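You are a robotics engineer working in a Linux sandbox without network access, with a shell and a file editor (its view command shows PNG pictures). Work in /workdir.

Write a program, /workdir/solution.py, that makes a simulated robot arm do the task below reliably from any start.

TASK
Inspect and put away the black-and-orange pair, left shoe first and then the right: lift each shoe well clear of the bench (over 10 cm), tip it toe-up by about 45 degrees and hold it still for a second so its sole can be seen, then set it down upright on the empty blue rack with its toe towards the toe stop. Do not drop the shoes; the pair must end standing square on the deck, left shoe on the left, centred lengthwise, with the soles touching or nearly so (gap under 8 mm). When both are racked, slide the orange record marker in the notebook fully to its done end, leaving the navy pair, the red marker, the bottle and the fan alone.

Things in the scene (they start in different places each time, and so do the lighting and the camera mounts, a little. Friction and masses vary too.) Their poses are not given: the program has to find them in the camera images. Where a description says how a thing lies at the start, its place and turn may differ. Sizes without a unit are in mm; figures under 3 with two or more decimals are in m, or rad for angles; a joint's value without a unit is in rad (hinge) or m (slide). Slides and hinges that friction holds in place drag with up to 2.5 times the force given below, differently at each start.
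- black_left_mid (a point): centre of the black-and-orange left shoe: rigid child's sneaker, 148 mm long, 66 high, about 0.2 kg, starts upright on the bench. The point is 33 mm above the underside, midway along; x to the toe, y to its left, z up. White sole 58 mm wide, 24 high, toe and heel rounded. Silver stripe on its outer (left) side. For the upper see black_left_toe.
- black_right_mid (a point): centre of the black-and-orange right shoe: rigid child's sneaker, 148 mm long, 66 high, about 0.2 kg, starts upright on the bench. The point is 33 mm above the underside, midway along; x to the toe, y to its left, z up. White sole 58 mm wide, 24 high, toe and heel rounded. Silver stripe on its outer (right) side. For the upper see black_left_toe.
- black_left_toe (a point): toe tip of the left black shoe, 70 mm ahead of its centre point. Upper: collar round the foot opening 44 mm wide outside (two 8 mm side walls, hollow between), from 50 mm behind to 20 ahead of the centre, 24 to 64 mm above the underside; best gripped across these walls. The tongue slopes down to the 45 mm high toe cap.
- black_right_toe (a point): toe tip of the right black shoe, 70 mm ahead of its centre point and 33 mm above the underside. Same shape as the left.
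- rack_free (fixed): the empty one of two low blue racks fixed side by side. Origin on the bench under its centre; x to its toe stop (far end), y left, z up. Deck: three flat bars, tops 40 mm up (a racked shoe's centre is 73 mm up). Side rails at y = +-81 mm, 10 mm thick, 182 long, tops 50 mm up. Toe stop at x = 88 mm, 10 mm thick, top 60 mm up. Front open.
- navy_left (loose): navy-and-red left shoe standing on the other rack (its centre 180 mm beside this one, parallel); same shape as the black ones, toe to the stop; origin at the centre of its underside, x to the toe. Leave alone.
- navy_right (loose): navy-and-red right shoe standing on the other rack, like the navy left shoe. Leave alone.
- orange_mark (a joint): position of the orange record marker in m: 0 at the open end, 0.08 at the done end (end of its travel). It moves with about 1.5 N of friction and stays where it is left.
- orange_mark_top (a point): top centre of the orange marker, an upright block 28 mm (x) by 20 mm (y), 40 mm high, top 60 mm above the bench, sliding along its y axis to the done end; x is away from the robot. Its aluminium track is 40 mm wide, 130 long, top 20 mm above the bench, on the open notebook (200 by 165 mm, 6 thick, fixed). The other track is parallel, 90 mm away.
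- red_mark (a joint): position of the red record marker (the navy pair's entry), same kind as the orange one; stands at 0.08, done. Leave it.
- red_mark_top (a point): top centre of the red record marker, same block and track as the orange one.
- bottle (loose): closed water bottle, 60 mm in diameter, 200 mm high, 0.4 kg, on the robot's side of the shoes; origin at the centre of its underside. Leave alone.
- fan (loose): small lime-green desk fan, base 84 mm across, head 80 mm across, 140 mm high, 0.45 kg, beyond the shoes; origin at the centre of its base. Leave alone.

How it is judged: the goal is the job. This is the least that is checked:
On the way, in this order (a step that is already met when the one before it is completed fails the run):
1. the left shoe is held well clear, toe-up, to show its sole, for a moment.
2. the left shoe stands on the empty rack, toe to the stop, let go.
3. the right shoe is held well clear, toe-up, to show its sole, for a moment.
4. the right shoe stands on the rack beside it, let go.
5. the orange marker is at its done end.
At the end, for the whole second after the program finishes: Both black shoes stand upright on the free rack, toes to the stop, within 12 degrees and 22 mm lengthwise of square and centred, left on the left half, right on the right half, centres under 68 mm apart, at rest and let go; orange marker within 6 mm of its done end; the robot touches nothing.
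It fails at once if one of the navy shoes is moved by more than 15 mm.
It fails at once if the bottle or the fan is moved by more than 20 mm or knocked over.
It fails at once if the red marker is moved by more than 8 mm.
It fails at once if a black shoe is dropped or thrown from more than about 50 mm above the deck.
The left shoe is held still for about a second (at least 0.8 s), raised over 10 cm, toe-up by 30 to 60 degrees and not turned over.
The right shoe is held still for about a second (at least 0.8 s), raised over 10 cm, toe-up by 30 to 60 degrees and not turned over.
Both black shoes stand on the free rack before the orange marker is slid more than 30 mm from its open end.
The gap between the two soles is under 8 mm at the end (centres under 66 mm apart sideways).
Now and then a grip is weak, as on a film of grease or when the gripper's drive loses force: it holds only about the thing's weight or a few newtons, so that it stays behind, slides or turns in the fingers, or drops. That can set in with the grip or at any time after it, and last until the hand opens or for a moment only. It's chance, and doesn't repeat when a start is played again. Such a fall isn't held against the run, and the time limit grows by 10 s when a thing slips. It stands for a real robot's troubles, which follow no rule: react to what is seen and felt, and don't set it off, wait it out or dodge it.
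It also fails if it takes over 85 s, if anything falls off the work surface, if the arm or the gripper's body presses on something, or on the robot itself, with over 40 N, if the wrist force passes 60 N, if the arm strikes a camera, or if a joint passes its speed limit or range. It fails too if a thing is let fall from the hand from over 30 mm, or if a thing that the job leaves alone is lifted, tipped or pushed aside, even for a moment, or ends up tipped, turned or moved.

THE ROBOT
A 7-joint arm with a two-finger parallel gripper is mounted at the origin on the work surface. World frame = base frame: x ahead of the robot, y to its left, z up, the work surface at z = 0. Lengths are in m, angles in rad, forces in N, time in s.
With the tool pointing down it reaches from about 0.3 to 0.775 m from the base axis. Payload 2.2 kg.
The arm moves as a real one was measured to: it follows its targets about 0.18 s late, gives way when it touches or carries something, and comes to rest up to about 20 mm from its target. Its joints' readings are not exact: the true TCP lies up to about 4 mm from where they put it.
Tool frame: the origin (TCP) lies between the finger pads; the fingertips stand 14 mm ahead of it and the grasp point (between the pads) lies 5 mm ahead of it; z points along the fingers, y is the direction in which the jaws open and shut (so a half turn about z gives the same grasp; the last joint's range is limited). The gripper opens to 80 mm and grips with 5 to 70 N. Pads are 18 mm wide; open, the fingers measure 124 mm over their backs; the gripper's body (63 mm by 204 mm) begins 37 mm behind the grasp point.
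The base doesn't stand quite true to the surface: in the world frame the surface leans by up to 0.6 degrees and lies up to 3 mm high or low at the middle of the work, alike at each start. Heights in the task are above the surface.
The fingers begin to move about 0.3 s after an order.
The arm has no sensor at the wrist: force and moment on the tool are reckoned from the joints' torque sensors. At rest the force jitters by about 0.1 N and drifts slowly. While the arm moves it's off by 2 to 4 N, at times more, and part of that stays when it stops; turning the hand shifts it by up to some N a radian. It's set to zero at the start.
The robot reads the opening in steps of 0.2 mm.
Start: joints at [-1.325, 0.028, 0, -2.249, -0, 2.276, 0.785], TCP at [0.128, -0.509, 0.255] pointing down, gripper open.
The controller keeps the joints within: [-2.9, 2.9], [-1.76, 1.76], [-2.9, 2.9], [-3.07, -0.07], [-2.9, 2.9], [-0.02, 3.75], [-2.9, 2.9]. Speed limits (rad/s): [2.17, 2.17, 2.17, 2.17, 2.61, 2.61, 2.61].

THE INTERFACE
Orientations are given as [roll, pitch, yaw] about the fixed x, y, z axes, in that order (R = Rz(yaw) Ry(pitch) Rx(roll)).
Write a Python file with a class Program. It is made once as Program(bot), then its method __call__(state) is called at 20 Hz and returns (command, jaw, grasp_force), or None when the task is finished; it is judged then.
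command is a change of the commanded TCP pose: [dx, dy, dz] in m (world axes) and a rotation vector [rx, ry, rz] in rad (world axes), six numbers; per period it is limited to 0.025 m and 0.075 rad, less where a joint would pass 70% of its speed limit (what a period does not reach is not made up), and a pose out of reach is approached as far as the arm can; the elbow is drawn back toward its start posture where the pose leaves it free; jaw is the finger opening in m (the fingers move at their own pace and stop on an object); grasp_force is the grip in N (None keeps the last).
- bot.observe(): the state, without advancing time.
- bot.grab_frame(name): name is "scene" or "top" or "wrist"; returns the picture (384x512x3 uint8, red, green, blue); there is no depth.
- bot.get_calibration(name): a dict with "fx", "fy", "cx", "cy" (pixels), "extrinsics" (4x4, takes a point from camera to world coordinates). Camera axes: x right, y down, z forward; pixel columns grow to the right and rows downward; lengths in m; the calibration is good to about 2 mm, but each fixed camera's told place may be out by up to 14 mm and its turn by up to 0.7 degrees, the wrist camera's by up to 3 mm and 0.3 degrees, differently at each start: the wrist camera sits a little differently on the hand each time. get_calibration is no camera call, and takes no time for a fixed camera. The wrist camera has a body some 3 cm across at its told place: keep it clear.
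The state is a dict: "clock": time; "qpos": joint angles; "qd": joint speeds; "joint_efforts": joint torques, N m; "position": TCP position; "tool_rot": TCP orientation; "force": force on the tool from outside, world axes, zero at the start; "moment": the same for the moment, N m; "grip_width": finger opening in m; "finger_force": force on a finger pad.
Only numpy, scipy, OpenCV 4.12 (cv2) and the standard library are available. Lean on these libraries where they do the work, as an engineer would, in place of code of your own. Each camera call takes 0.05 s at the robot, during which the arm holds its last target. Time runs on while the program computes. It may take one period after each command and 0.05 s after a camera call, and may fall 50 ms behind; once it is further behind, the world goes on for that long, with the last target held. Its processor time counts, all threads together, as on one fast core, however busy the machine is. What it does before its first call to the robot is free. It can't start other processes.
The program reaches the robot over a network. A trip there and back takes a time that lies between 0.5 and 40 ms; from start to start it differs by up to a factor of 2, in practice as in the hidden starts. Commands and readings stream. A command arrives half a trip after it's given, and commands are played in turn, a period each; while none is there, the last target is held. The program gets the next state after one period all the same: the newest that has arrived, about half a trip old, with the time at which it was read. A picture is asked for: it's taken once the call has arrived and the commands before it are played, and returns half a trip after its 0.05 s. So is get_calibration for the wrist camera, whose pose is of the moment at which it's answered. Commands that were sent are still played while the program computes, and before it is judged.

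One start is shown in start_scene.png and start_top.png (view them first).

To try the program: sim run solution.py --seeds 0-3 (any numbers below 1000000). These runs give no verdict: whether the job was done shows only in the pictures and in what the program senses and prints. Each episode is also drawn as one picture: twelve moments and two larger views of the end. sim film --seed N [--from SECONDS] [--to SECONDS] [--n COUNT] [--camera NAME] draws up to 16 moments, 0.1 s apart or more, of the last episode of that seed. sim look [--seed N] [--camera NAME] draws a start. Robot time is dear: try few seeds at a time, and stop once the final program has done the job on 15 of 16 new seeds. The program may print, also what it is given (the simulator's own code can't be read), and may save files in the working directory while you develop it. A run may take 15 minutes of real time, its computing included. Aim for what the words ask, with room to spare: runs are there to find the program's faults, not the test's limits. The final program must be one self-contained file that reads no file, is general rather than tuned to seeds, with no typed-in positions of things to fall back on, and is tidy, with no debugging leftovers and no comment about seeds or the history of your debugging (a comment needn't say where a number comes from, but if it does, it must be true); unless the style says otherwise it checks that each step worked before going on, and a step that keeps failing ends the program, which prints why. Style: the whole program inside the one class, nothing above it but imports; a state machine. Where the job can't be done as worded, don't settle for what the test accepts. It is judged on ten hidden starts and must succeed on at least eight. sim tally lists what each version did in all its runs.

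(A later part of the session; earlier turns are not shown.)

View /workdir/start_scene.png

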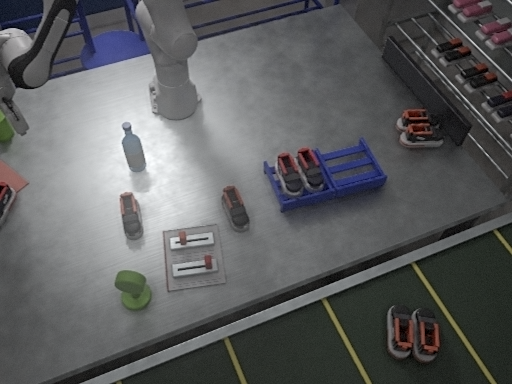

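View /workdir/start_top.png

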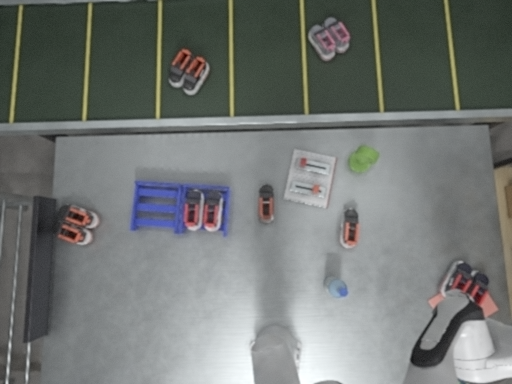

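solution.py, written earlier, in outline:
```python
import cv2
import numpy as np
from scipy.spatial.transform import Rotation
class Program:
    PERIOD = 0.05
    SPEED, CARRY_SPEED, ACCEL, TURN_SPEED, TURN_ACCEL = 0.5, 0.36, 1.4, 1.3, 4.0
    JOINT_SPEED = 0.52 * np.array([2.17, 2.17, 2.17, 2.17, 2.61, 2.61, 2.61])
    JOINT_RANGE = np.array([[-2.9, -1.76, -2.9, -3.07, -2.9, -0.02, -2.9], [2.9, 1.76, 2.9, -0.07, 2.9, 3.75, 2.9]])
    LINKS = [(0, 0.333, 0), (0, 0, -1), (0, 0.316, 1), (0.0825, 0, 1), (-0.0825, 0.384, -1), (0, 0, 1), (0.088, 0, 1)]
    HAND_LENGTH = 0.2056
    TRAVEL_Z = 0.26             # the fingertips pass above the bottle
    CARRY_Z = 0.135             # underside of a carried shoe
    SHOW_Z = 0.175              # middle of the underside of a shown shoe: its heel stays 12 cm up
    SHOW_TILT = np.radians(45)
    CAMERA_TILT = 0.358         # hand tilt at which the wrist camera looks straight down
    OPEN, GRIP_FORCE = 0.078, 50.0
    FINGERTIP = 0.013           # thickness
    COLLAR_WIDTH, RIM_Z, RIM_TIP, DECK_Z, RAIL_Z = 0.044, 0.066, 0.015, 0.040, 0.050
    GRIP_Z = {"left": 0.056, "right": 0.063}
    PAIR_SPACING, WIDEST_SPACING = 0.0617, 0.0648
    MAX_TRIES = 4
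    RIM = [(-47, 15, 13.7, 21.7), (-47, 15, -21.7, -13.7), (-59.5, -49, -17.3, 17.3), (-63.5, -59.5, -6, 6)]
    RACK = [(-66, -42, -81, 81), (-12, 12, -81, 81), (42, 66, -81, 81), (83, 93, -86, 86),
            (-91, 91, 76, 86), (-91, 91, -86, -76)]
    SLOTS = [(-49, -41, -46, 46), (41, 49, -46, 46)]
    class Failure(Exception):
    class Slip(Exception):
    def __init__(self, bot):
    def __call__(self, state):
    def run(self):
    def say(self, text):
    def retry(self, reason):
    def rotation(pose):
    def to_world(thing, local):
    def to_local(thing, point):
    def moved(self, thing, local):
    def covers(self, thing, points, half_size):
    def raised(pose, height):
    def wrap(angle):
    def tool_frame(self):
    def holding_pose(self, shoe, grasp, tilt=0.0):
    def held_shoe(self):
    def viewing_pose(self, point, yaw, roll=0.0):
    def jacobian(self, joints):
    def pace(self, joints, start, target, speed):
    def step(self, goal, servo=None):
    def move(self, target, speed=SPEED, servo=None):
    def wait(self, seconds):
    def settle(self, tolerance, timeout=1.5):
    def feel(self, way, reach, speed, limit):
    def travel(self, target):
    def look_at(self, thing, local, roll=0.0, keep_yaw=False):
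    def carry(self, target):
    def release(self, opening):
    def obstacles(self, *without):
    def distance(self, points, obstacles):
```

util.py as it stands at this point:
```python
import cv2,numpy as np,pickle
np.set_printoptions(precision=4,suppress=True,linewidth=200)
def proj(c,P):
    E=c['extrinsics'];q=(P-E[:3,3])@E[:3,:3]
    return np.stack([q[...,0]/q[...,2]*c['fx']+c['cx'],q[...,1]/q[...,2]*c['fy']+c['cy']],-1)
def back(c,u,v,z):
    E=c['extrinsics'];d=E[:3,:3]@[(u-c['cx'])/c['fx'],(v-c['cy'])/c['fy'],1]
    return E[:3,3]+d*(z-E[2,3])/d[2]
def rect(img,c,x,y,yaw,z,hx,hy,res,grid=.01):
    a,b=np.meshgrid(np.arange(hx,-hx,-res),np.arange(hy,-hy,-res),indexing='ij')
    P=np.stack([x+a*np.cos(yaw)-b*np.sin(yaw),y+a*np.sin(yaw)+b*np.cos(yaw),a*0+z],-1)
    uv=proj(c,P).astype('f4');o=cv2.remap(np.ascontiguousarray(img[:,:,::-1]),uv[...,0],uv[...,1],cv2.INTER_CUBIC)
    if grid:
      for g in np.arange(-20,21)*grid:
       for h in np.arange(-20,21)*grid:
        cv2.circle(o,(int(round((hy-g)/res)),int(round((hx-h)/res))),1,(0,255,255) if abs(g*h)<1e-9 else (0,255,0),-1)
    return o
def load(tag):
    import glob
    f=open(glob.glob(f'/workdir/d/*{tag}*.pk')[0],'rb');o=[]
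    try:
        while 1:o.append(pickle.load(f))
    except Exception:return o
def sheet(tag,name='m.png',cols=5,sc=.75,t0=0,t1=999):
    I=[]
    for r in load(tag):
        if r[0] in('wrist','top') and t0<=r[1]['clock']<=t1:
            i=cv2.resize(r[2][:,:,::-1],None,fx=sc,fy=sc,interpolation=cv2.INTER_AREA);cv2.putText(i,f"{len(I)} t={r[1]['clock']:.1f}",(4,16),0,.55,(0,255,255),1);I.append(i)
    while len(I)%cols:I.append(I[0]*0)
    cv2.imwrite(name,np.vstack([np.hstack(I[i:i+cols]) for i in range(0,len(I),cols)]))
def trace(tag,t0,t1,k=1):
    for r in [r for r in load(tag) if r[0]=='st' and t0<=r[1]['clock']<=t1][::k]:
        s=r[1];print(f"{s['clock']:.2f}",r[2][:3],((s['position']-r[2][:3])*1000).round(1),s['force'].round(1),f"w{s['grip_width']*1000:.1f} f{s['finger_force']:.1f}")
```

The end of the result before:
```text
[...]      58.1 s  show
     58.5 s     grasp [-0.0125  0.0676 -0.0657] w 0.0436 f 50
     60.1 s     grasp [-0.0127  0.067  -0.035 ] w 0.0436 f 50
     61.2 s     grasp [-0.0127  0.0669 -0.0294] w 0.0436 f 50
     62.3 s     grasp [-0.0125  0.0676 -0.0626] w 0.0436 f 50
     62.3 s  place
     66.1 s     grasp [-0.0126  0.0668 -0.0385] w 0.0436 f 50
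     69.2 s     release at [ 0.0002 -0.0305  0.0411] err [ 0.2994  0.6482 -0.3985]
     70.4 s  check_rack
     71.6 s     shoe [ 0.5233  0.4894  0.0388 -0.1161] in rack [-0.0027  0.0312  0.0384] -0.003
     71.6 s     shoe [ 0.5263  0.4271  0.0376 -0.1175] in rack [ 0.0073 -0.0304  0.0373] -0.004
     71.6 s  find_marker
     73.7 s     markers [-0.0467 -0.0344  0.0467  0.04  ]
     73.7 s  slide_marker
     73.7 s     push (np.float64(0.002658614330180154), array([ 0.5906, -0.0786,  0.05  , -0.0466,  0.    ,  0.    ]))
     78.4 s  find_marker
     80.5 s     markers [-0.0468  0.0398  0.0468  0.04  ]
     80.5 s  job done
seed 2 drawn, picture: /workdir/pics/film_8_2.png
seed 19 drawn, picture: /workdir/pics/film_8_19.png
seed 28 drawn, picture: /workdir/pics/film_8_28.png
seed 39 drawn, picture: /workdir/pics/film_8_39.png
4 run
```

```bash
cd /workdir; python3 -c "
from util import *
trace('17093_245',8.5,10.5,2);print();T='17093_816';sheet(T,t0=9,t1=60,cols=6,sc=.62);trace(T,48.4,52.4,1);print();trace(T,19,22.3,2);print();trace('17093_977',17.2,18.4);trace(T,75,78.5,3)"
```

View /workdir/m.png

View /workdir/pics/film_8_2.png

```text
8.53 [ 0.4539 -0.3545  0.2562] [-4.1  3.9 -0.1] [-1.2  2.4  0.1] w78.1 f0.0
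8.62 [ 0.4562 -0.3562  0.245 ] [-6.5  5.6 11. ] [-1.2  2.4  0.3] w78.1 f0.0
8.72 [ 0.4599 -0.359   0.2273] [-10.3   8.4  27.4] [-0.8  2.3  1.1] w78.1 f0.0
8.82 [ 0.4647 -0.3625  0.2044] [-14.6  11.5  44.7] [-1.3  2.1  1.5] w78.1 f0.0
8.93 [ 0.4703 -0.3666  0.178 ] [-18.2  13.9  59.2] [-2.1  2.2  1.9] w78.1 f0.0
9.03 [ 0.4761 -0.3709  0.1501] [-20.3  15.1  68.6] [-1.4  2.7  1.4] w78.1 f0.0
9.12 [ 0.4819 -0.3751  0.1226] [-20.6  14.9  72.1] [-0.8  2.4  0.4] w78.1 f0.0
9.22 [ 0.4871 -0.3789  0.0978] [-19.1  13.5  69.6] [0.5 2.7 1.2] w78.1 f0.0
9.32 [ 0.4914 -0.3821  0.0773] [-16.1  11.   61.4] [-0.5  1.1  2.2] w78.1 f0.0
9.43 [ 0.4944 -0.3843  0.0627] [-12.    7.8  48.3] [-1.3  0.9  0.1] w78.1 f0.0
9.53 [ 0.496  -0.3855  0.0552] [-7.3  4.  31.2] [-0.7  1.1  1.2] w78.1 f0.0
9.62 [ 0.4962 -0.3857  0.0542] [-2.4  0.1 12.6] [-1.6  2.4 -0.5] w78.1 f0.0
9.72 [ 0.4962 -0.3857  0.0542] [ 1.5 -2.9 -0.4] [-2.   2.   0.1] w78.1 f0.0
9.82 [ 0.4962 -0.3857  0.0542] [ 4.  -4.8 -6. ] [-2.6  3.  -1.3] w78.1 f0.0
9.93 [ 0.4962 -0.3857  0.0542] [ 5.4 -5.4 -5.7] [-2.1  3.8 -1. ] w78.1 f0.0
10.03 [ 0.4962 -0.3857  0.0542] [ 6.7 -5.7 -4.3] [-1.7  3.6 -1. ] w78.1 f0.0
10.12 [ 0.4962 -0.3857  0.0542] [ 7.2 -5.4 -3.3] [-2.   2.9 -1.2] w78.1 f0.0
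10.22 [ 0.4962 -0.3857  0.0542] [ 7.4 -5.2 -2.1] [-1.5  2.6 -1.2] w78.1 f0.0
10.32 [ 0.4962 -0.3857  0.0542] [ 7.4 -5.2 -1.1] [-0.8  2.8 -1.8] w78.1 f0.0
10.43 [ 0.4962 -0.3857  0.0558] [ 7.3 -5.2 -1.9] [-0.5  2.5 -1.6] w78.1 f0.0



17.20 [0.4795 0.0453 0.0534] [ 0.5 -0.8  1.1] [0.6 1.1 0.2] w64.0 f0.0
17.25 [0.4795 0.0453 0.0534] [ 0.5 -0.8  1.1] [0.7 1.2 0.1] w59.0 f0.0
17.30 [0.4795 0.0453 0.0534] [ 0.5 -0.7  1.1] [0.7 1.1 0.1] w54.0 f0.0
17.35 [0.4795 0.0453 0.0534] [ 0.5 -0.6  1.1] [0.5 1.1 0.1] w49.0 f0.0
17.40 [0.4795 0.0453 0.0534] [ 0.6 -0.5  1.1] [0.3 0.8 0.8] w44.0 f1.3
17.45 [0.4795 0.0453 0.0534] [ 0.6 -0.4  1.1] [-0.1  0.9  1.1] w43.8 f50.0
17.50 [0.4795 0.0453 0.0534] [ 0.6 -0.4  1.1] [-0.3  0.8  1.5] w43.8 f50.0
17.55 [0.4795 0.0453 0.0545] [ 0.7 -0.4  0. ] [-0.3  0.7  1.5] w43.8 f50.0
17.66 [0.4795 0.0453 0.0576] [ 0.7 -0.3 -3.1] [-0.4  0.5  1.8] w43.8 f50.0
17.71 [0.4795 0.0453 0.0626] [ 0.7 -0.3 -8.1] [-0.3  0.6  1.9] w43.8 f50.0
17.76 [0.4795 0.0453 0.0695] [  0.7  -0.4 -15. ] [-0.1  1.1  1.6] w43.8 f50.0
17.81 [0.4795 0.0453 0.078 ] [  0.8  -0.4 -23.5] [0.5 1.1 1.5] w43.8 f50.0
17.86 [0.4795 0.0453 0.0878] [  0.8  -0.6 -33.3] [ 0.5  1.2 -1.3] w43.8 f50.0
17.91 [0.4795 0.0453 0.0987] [  1.   -0.9 -43.9] [ 0.3  1.1 -2.5] w43.8 f50.0
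17.96 [0.4795 0.0453 0.1103] [  1.1  -1.5 -54.4] [ 0.2  1.1 -3.5] w43.8 f50.0
18.01 [0.4795 0.0453 0.1222] [  1.3  -2.2 -63.6] [-0.   1.9 -3.8] w43.8 f35.1
18.06 [0.4795 0.0453 0.1342] [  1.7  -3.2 -70.6] [ 0.8  2.7 -3.9] w43.8 f29.8
18.11 [0.4795 0.0453 0.1457] [  2.5  -4.3 -74.8] [ 1.   2.5 -5.1] w43.8 f29.3
18.16 [0.4795 0.0453 0.1566] [  3.5  -5.6 -76.1] [ 1.8  2.1 -4.4] w43.6 f29.2
```

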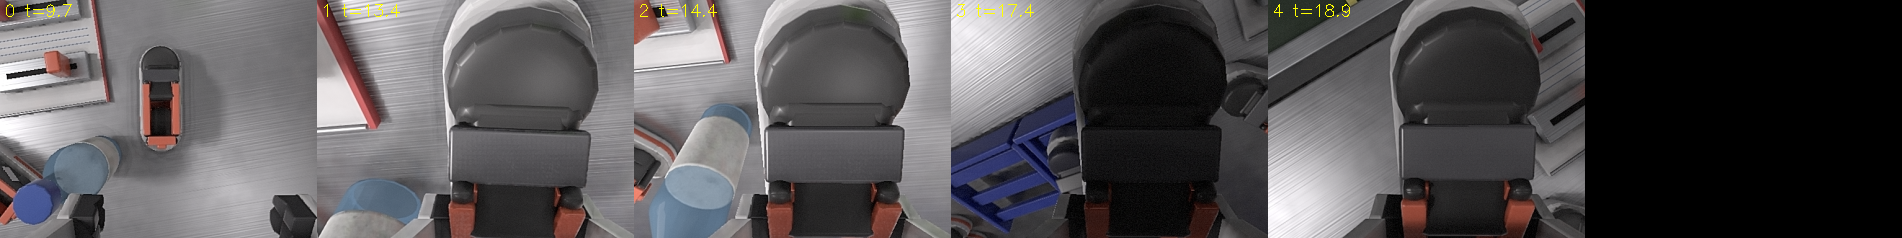

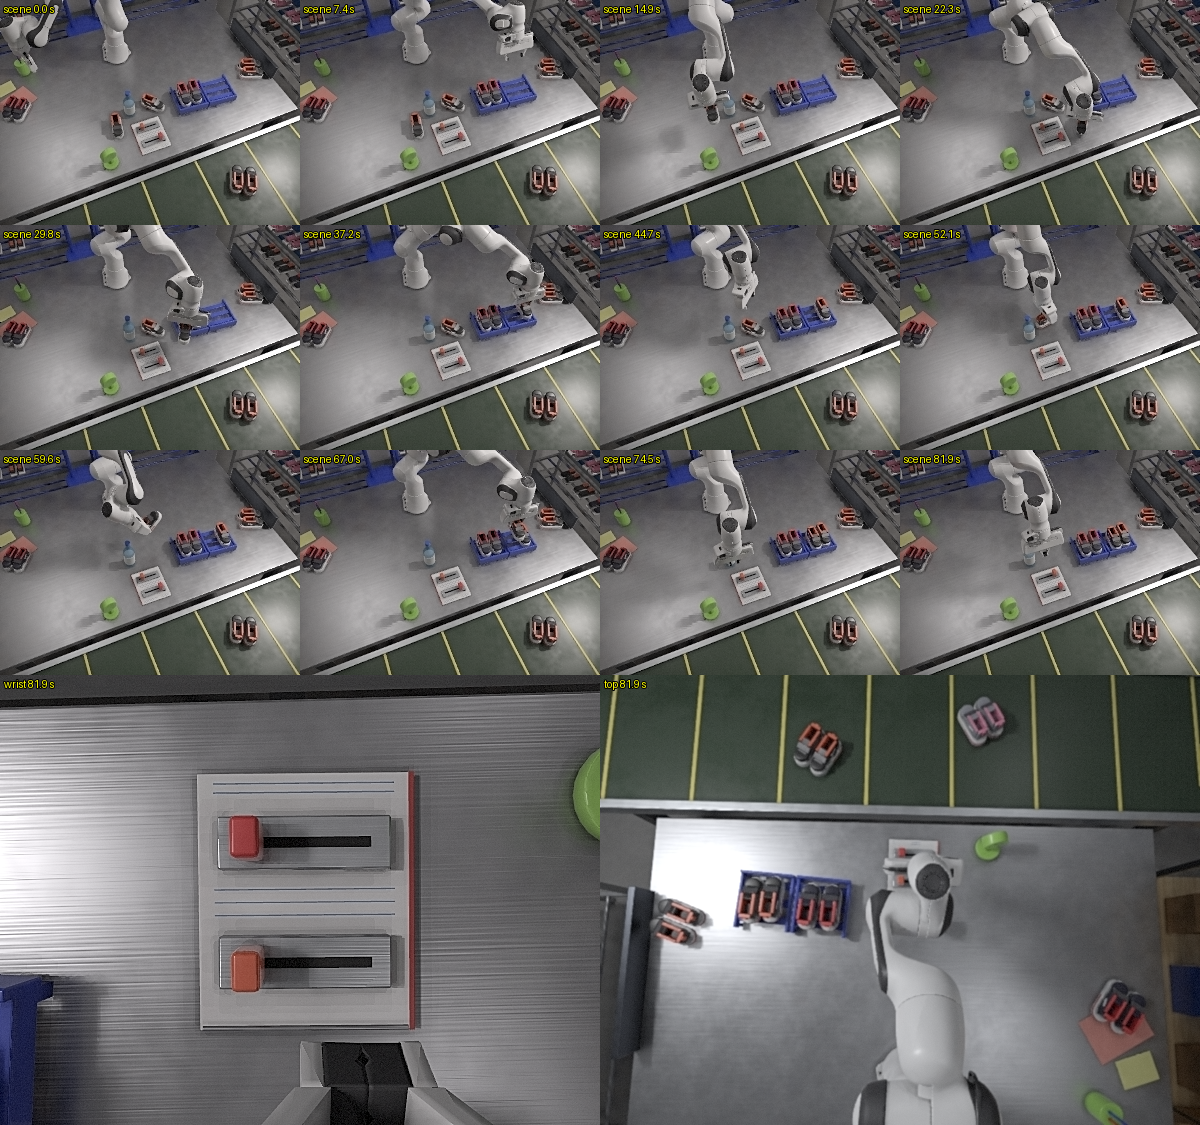

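```bash
cd /workdir; sed -i 's/s.dump("say", s.state\["clock"\], t)/s.dump("say", s.state["clock"], str(t))/' wrap.txt
cat >> util.py <<'E'
class U(pickle.Unpickler):
    def find_class(s,m,n):
        return Exception if 'Slip' in n else super().find_class(m,n)
def load(tag):
    import glob
    f=open(glob.glob(f'/workdir/d/*{tag}*.pk')[0],'rb');o=[]
    try:
        while 1:o.append(U(f).load())
    except Exception as e:
        if not isinstance(e,EOFError):print(repr(e))
        return o
E
python3 -c "
from util import *
from solution import Program as P
T='17093_816';trace(T,49.2,52.4,1);print();trace(T,19,22.3,2);print();trace(T,75,78.5,3);print();trace('17093_977',18.1,18.6)
w=[r for r in load(T) if r[0]=='wrist' and r[1]['clock']>18.7][0]
im=w[2];x=cv2.GaussianBlur(P.warmth(im.astype('f4')),(0,0),1);m=cv2.morphologyEx(np.uint8(x>max(.35*x[-40:].max(),16)),2,np.ones((1,17)))
im=im[:,:,::-1].copy();im[cv2.morphologyEx(np.uint8(m),4,np.ones((2,2)))>0]=(0,255,0);cv2.imwrite('m.png',cv2.resize(im[200:,150:],None,fx=3,fy=3))"
```

View /workdir/m.png

```text
49.23 [0.3883 0.0569 0.2105] [ 31.1   9.4 -15.1] [-1.9  2.4 -3.3] w43.6 f49.9
49.28 [0.3843 0.0556 0.2112] [ 30.    8.4 -14.6] [-1.5  3.2 -3.8] w43.6 f49.9
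49.33 [0.3807 0.0544 0.2119] [ 28.5   7.5 -14.1] [-2.8  2.7 -3.9] w43.6 f49.9
49.38 [0.3775 0.0533 0.2125] [ 26.6   6.5 -13.5] [-1.8  1.  -4.3] w43.6 f49.9
49.43 [0.3748 0.0524 0.213 ] [ 24.4   5.7 -12.9] [-0.9  1.6 -4.3] w43.6 f49.9
49.48 [0.3727 0.0517 0.2134] [ 21.8   4.9 -12.2] [-2.   0.5 -5.4] w43.6 f49.9
49.53 [0.3712 0.0512 0.2137] [ 19.    4.1 -11.5] [-1.7  2.1 -2.6] w43.6 f49.9
49.58 [0.3712 0.0512 0.2137] [ 15.    3.  -10.6] [-2.1  1.8 -1.8] w43.8 f23.9
49.69 [0.3719 0.0513 0.2127] [ 7.3  1.1 -8.1] [-1.8  2.3 -2.6] w43.6 f50.0
49.74 [0.3738 0.0515 0.21  ] [ 3.1  0.3 -4.9] [-2.5  1.9 -3. ] w43.6 f50.0
49.79 [0.3763 0.0518 0.2064] [-1.  -0.2 -0.8] [-2.5  2.7 -3.4] w43.6 f50.0
49.84 [0.3789 0.0521 0.2027] [-4.6 -0.6  3. ] [-2.3  3.1 -2.9] w43.6 f50.0
49.89 [0.3807 0.0524 0.2   ] [-7.  -0.9  5.5] [-1.9  2.9 -2.7] w43.6 f50.0
49.94 [0.3814 0.0524 0.1991] [-8.  -1.2  6.2] [-1.9  2.9 -2.7] w43.6 f50.0
49.99 [0.3814 0.0524 0.1982] [-8.1 -1.6  6.7] [-2.2  2.4 -1.8] w43.6 f50.0
50.04 [0.3814 0.0524 0.1955] [-8.  -2.1  8.5] [-3.   2.3 -2. ] w43.6 f50.0
50.09 [0.3814 0.0524 0.1912] [-7.7 -2.5 11.5] [-3.   2.2 -1.5] w43.6 f50.0
50.14 [0.3814 0.0524 0.1854] [-7.4 -2.8 15.8] [-3.2  2.2 -1.4] w43.6 f50.0
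50.19 [0.3814 0.0524 0.1782] [-7.1 -2.9 21.1] [-3.2  2.4 -1. ] w43.6 f50.0
50.24 [0.3814 0.0524 0.17  ] [-6.6 -2.8 27.3] [-3.   2.  -0.8] w43.6 f50.0
50.29 [0.3814 0.0524 0.1609] [-5.9 -2.7 33.6] [-3.6  2.8 -0. ] w43.6 f50.0
50.34 [0.3814 0.0524 0.1514] [-5.4 -2.6 39.4] [-3.4  2.5  0.9] w43.6 f50.0
50.39 [0.3814 0.0524 0.1417] [-5.  -2.5 44.1] [-3.3  2.6  1.3] w43.6 f50.0
50.44 [0.3814 0.0524 0.1322] [-4.9 -2.5 47.4] [-2.6  2.7  0.7] w43.6 f50.0
50.49 [0.3814 0.0524 0.1232] [-4.9 -2.5 49. ] [-3.2  1.6  0.1] w43.6 f50.0
50.54 [0.3814 0.0524 0.1149] [-5.1 -2.5 48.8] [-2.9  2.   0.1] w43.6 f50.0
50.59 [0.3814 0.0524 0.1078] [-5.4 -2.5 46.7] [-2.6  1.2 -1.8] w43.6 f50.0
50.64 [0.3814 0.0524 0.1019] [-5.7 -2.5 43. ] [-2.3  0.5 -1.7] w43.6 f50.0
50.69 [0.3814 0.0524 0.0976] [-6.  -2.6 37.8] [-2.4  1.1 -2.3] w43.6 f50.0
50.74 [0.3814 0.0524 0.0949] [-6.3 -2.9 31.1] [-1.9  0.8 -2.9] w43.6 f50.0
50.79 [0.3814 0.0524 0.0941] [-6.8 -3.3 23.1] [-1.5  2.1 -1.5] w43.6 f50.0
50.84 [0.3814 0.0524 0.0941] [-7.7 -3.8 15. ] [-2.2  1.6 -3.1] w43.6 f50.0
50.89 [0.3814 0.0524 0.0941] [-8.8 -4.2  8.1] [-2.7  2.1 -1.5] w43.6 f50.0
50.94 [0.3814 0.0524 0.0941] [-9.9 -4.5  2.6] [-2.7  2.4 -1.9] w43.6 f50.0
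50.99 [0.3814 0.0524 0.0941] [-10.8  -4.5  -1.2] [-3.6  2.5 -0.9] w43.6 f50.0
51.04 [0.3814 0.0524 0.0916] [-11.2  -4.3  -1. ] [-3.6  2.6 -0.2] w43.6 f50.0
51.09 [0.3814 0.0524 0.0891] [-11.2  -3.9   0.6] [-3.6  2.6 -0.5] w43.6 f50.0
51.14 [0.3814 0.0524 0.0866] [-11.   -3.4   3.1] [-3.9  2.7 -0.4] w43.6 f50.0
51.19 [0.3814 0.0524 0.0841] [-10.4  -2.8   5.9] [-4.2  2.7 -1. ] w43.6 f50.0
51.24 [0.3814 0.0524 0.0816] [-9.6 -2.   8.7] [-4.1  2.4 -1.5] w43.6 f50.0
51.29 [0.3814 0.0524 0.0791] [-8.9 -1.2 11.1] [-4.1  2.2 -1.8] w43.6 f50.0
51.34 [0.3814 0.0524 0.0766] [-8.1 -0.3 13. ] [-4.4  2.5 -1.6] w43.6 f50.0
51.39 [0.3814 0.0524 0.0741] [-7.4  0.4 14.2] [-3.7  2.4 -1.3] w43.6 f50.0
51.44 [0.3814 0.0524 0.0716] [-6.7  0.8 15. ] [-3.4  1.8 -0.3] w43.6 f50.0
51.49 [0.3814 0.0524 0.0691] [-6.   1.1 15.3] [-3.   1.7  0.1] w43.6 f50.0
51.54 [0.3814 0.0524 0.0666] [-5.3  1.2 15.3] [-2.2  2.4 -0.3] w43.6 f50.0
51.59 [0.3814 0.0524 0.0641] [-4.5  1.1 15.1] [-2.1  2.  -0.3] w43.6 f50.0
51.64 [0.3814 0.0524 0.0616] [-3.7  0.9 14.8] [-3.1  2.   0.2] w43.6 f50.0
51.69 [0.3814 0.0524 0.0591] [-2.9  0.7 14.5] [-3.7  1.4 -0.6] w43.6 f50.0
51.74 [0.3814 0.0524 0.0566] [-2.1  0.5 14.3] [-4.4  1.2 -1.1] w43.6 f50.0
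51.79 [0.3814 0.0524 0.0541] [-1.4  0.3 14.1] [-4.6  1.2 -1.3] w43.6 f50.0
51.84 [0.3814 0.0524 0.0516] [-0.8  0.1 13.9] [-4.2  1.8 -1.4] w43.6 f50.0
51.89 [0.3814 0.0524 0.0491] [-0.3 -0.1 13.8] [-4.5  1.3  0.9] w43.6 f50.0
51.94 [0.3814 0.0524 0.0503] [ 1.5  0.  11.9] [-5.8  1.4  9.6] w43.6 f50.0
51.99 [0.3814 0.0524 0.0536] [2.6 0.3 8.6] [-5.9  1.1  9. ] w43.6 f50.0
52.04 [0.3814 0.0524 0.0576] [3.2 0.4 4.6] [-6.2  1.5 10.4] w43.6 f50.0
52.09 [0.3814 0.0524 0.0609] [3.5 0.5 1.4] [-5.5  1.8  8.3] w43.6 f50.0
52.14 [0.3814 0.0524 0.0622] [3.6 0.4 0.1] [-5.2  1.9  6.7] w43.6 f50.0
52.19 [0.3814 0.0524 0.0622] [3.7 0.4 0.2] [-4.9  1.8  4.9] w43.6 f50.0
52.24 [0.3814 0.0524 0.0622] [3.8 0.5 0.2] [-4.5  1.9  2.8] w43.6 f50.0
52.29 [0.3814 0.0524 0.0622] [3.8 0.5 0.2] [-4.2  1.9  1.6] w43.6 f50.0
52.34 [0.3814 0.0524 0.0622] [3.8 0.5 0.2] [-4.3  1.9  1.7] w43.6 f50.0
52.39 [0.3814 0.0524 0.0622] [3.8 0.5 0.2] [-4.3  1.9  1.7] w43.6 f50.0

19.00 [0.6208 0.1875 0.206 ] [  2.7  -0.3 -10. ] [-0.7  3.5 -1.4] w43.8 f50.0
19.10 [0.6219 0.1868 0.2055] [ 1.5  0.7 -9.4] [-0.8  3.4 -1.5] w43.8 f50.0
19.20 [0.624  0.1853 0.2044] [-0.6  2.3 -8.4] [-0.6  3.3 -1.6] w43.8 f50.0
19.30 [0.6269 0.1832 0.2029] [-4.   4.5 -7.2] [-0.3  3.6 -1.1] w43.8 f50.0
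19.40 [0.6305 0.1807 0.2011] [-9.   7.  -7.4] [ 0.3  2.3 -1.1] w43.8 f50.0
19.50 [0.6344 0.178  0.1991] [-14.3   6.9  -7.3] [ 1.   3.4 -2.2] w43.8 f50.0
19.60 [0.6384 0.1752 0.197 ] [-18.4   4.1  -4.7] [-1.5  2.8 -1.4] w43.8 f50.0
19.70 [0.6422 0.1725 0.1951] [-20.6   0.9  -1.1] [-1.3  1.4 -1.8] w43.8 f50.0
19.80 [0.6455 0.1702 0.1934] [-21.3  -1.6   1.4] [-0.4  1.9 -2. ] w43.8 f50.0
19.90 [0.648  0.1684 0.1921] [-20.8  -3.3   2. ] [-0.3  1.9 -2.8] w43.8 f50.0
20.00 [0.6496 0.1673 0.1913] [-18.7  -4.7   0.8] [ 0.2  1.7 -3.5] w43.8 f50.0
20.10 [0.6502 0.1669 0.191 ] [-15.3  -6.   -1.7] [-1.5  0.6 -3.2] w43.8 f50.0
20.20 [0.6502 0.1669 0.1875] [-11.3  -7.2  -1.2] [-1.7  0.4 -3.5] w43.8 f50.0
20.30 [0.6502 0.1669 0.1773] [-7.8 -7.6  6.1] [-1.2  0.1 -3.3] w43.8 f50.0
20.40 [0.6502 0.1669 0.1619] [-5.6 -6.7 18.4] [-0.4 -0.1 -2.9] w43.8 f50.0
20.50 [0.6502 0.1669 0.1433] [-6.5 -5.2 31.3] [ 0.8  0.3 -1.7] w43.8 f50.0
20.60 [0.6502 0.1669 0.1241] [-7.8 -4.2 40.6] [ 0.5  0.3 -1.5] w43.8 f50.0
20.70 [0.6502 0.1669 0.1069] [-7.2 -3.8 42.7] [ 1.   0.2 -1.2] w43.8 f50.0
20.80 [0.6502 0.1669 0.0939] [-6.6 -3.9 36.3] [ 0.5  0.  -1.6] w43.8 f50.0
20.90 [0.6502 0.1669 0.0869] [-6.6 -4.2 23.1] [ 1.5 -1.1  8.4] w43.8 f50.0
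21.00 [0.6502 0.1669 0.086 ] [-4.8 -5.1 15. ] [1.5 0.6 8.9] w43.8 f50.0
21.10 [0.6502 0.1669 0.086 ] [-4.4 -5.5 13.4] [1.  1.4 8.7] w43.8 f50.0
21.20 [0.6502 0.1669 0.0835] [-4.4 -5.4 16. ] [0.8 0.7 8.4] w43.8 f50.0
21.30 [0.6502 0.1669 0.0785] [-4.4 -5.3 21. ] [0.9 0.7 8.4] w43.8 f50.0
21.40 [0.6502 0.1669 0.0735] [-4.3 -5.3 25.8] [1.  0.  9.8] w43.8 f50.0
21.50 [0.6502 0.1669 0.0685] [-3.9 -5.3 30. ] [ 1.2 -0.7 10.8] w43.8 f50.0
21.60 [0.6502 0.1669 0.0635] [-2.6 -5.9 32.5] [ 1.8 -1.8 11.1] w43.8 f50.0
21.70 [0.6502 0.1669 0.0585] [-0.6 -7.  33. ] [ 3.  -2.9 11. ] w43.8 f50.0
21.80 [0.6502 0.1669 0.0535] [ 1.6 -8.3 31.9] [ 4.1 -4.1 10.1] w43.8 f50.0
21.90 [0.6502 0.1669 0.0526] [ 4.5 -7.7 30.9] [ 1.7 -5.8 15.4] w43.8 f50.0
22.00 [0.6502 0.1669 0.0636] [ 5.7 -6.5 19.7] [ 2.4 -7.3 16.4] w43.8 f50.0
22.10 [0.6502 0.1669 0.0774] [ 6.2 -5.8  6.1] [ 3.3 -7.2 12.1] w43.8 f50.0
22.20 [0.6502 0.1669 0.0835] [ 6.4 -5.2  0.4] [ 4.2 -5.5  6.1] w43.8 f50.0
22.30 [0.6502 0.1669 0.0835] [ 6.5 -3.3  1. ] [ 4.1 -5.1  3.9] w43.8 f50.0

75.03 [ 0.5906 -0.0786  0.0825] [-3.5  4.3 49.4] [-1.1  1.4  1.5] w0.5 f0.0
75.18 [ 0.5906 -0.0786  0.0613] [-2.7  2.4 40.6] [-0.2  1.7  1.3] w0.5 f0.0
75.33 [ 0.5906 -0.0786  0.0507] [-1.9  0.5 23.1] [-0.9  1.8  1.3] w0.5 f0.0
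75.48 [ 0.5906 -0.0786  0.05  ] [-0.6 -0.4  4.5] [-1.6  0.4  0.1] w0.5 f0.0
75.63 [ 0.5906 -0.0786  0.05  ] [ 1.1 -0.5 -2.6] [-3.1  1.4  0.3] w0.5 f0.0
75.78 [ 0.5906 -0.0786  0.05  ] [ 3.4 -0.3 -1.5] [-3.2  0.5  0.5] w0.5 f0.0
75.93 [ 0.5906 -0.0786  0.05  ] [ 4.7 -0.1 -0.7] [-2.8 -0.   0.7] w0.5 f0.0
76.08 [ 0.5909 -0.0726  0.05  ] [ 4.7 -5.9 -0.8] [-3.1 -0.3  0.7] w0.5 f0.0
76.23 [ 0.5913 -0.0636  0.05  ] [  4.5 -13.5  -0.8] [-2.5 -0.8  0.6] w0.5 f0.0
76.38 [ 0.5917 -0.0547  0.05  ] [  4.6 -18.2  -1. ] [-3.2 -3.7  1.5] w0.5 f1.5
76.53 [ 0.5921 -0.0457  0.05  ] [  4.3 -24.3  -1. ] [-2.6 -4.2  0.6] w0.5 f1.6
76.68 [ 0.5925 -0.0367  0.05  ] [  4.  -25.8  -0.9] [-1.6 -3.9  0.2] w0.5 f1.5
76.83 [ 0.5929 -0.0277  0.05  ] [  3.6 -24.5  -0.8] [-0.9 -2.7 -0.3] w0.5 f1.5
76.98 [ 0.5934 -0.0187  0.05  ] [  3.2 -23.4  -0.7] [-0.1 -2.9 -0.3] w0.5 f1.3
77.13 [ 0.5938 -0.0097  0.05  ] [  2.8 -23.3  -0.6] [ 0.2 -3.1 -1.3] w0.5 f1.3
77.28 [ 0.5942 -0.0007  0.05  ] [  2.3 -23.5  -0.5] [ 1.7 -3.6 -1.2] w0.5 f1.3
77.43 [0.5946 0.0083 0.05  ] [  1.6 -23.7  -0.1] [ 2.  -2.5 -0.2] w0.5 f1.3
77.58 [0.595  0.0173 0.05  ] [  0.9 -23.6   0.3] [ 2.7 -3.4  0.1] w0.5 f1.3
77.73 [0.5949 0.015  0.05  ] [  0.8 -16.6   0.5] [ 3.4 -6.   0.8] w0.5 f2.6
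77.88 [0.5943 0.0005 0.05  ] [ 1.5 -2.1  0.6] [ 3.  -6.2  0.2] w0.5 f3.1
78.03 [ 0.594  -0.0054  0.05  ] [1.5 3.1 0.6] [1.7 0.5 0.7] w0.5 f0.4
78.18 [ 0.5934 -0.0177  0.05  ] [ 0.  14.7 -0. ] [ 0.9  1.7 -0.2] w0.5 f0.0
78.33 [ 0.5934 -0.0189  0.05  ] [-1.4  9.5 -1. ] [ 1.5  1.1 -0.7] w0.5 f0.0
78.48 [ 0.5934 -0.0189  0.0563] [-1.8  0.4 -7.5] [ 2.2  0.8 -0.8] w0.5 f0.0

18.11 [0.4795 0.0453 0.1457] [  2.5  -4.3 -74.8] [ 1.   2.5 -5.1] w43.8 f29.3
18.16 [0.4795 0.0453 0.1566] [  3.5  -5.6 -76.1] [ 1.8  2.1 -4.4] w43.6 f29.2
18.21 [0.4795 0.0453 0.1581] [  4.7  -6.8 -66. ] [ 1.7  1.7 -2.3] w36.5 f0.0
18.26 [0.4795 0.0453 0.1625] [  6.  -8. -57.] [ 0.6  0.6 -0.2] w26.6 f0.0
18.31 [0.4795 0.0453 0.1696] [  6.9  -9.  -49.8] [0.4 0.7 0.3] w16.6 f0.0
18.36 [0.4795 0.0453 0.1789] [  7.6  -9.7 -45.5] [1.7 0.5 0.6] w7.0 f0.0
18.41 [0.4795 0.0453 0.19  ] [  8.  -10.2 -44.7] [0.9 0.5 0.5] w2.5 f0.0
18.46 [0.4795 0.0453 0.2021] [  7.8 -10.6 -47.1] [ 2.1  1.  -0.5] w0.9 f0.0
18.51 [0.4795 0.0453 0.2145] [  7.2 -10.9 -51.6] [ 1.1  1.8 -1.5] w0.5 f0.0
18.56 [0.4795 0.0453 0.2266] [  6.3 -11.1 -56.5] [ 1.5  2.2 -2. ] w2.0 f0.0
```

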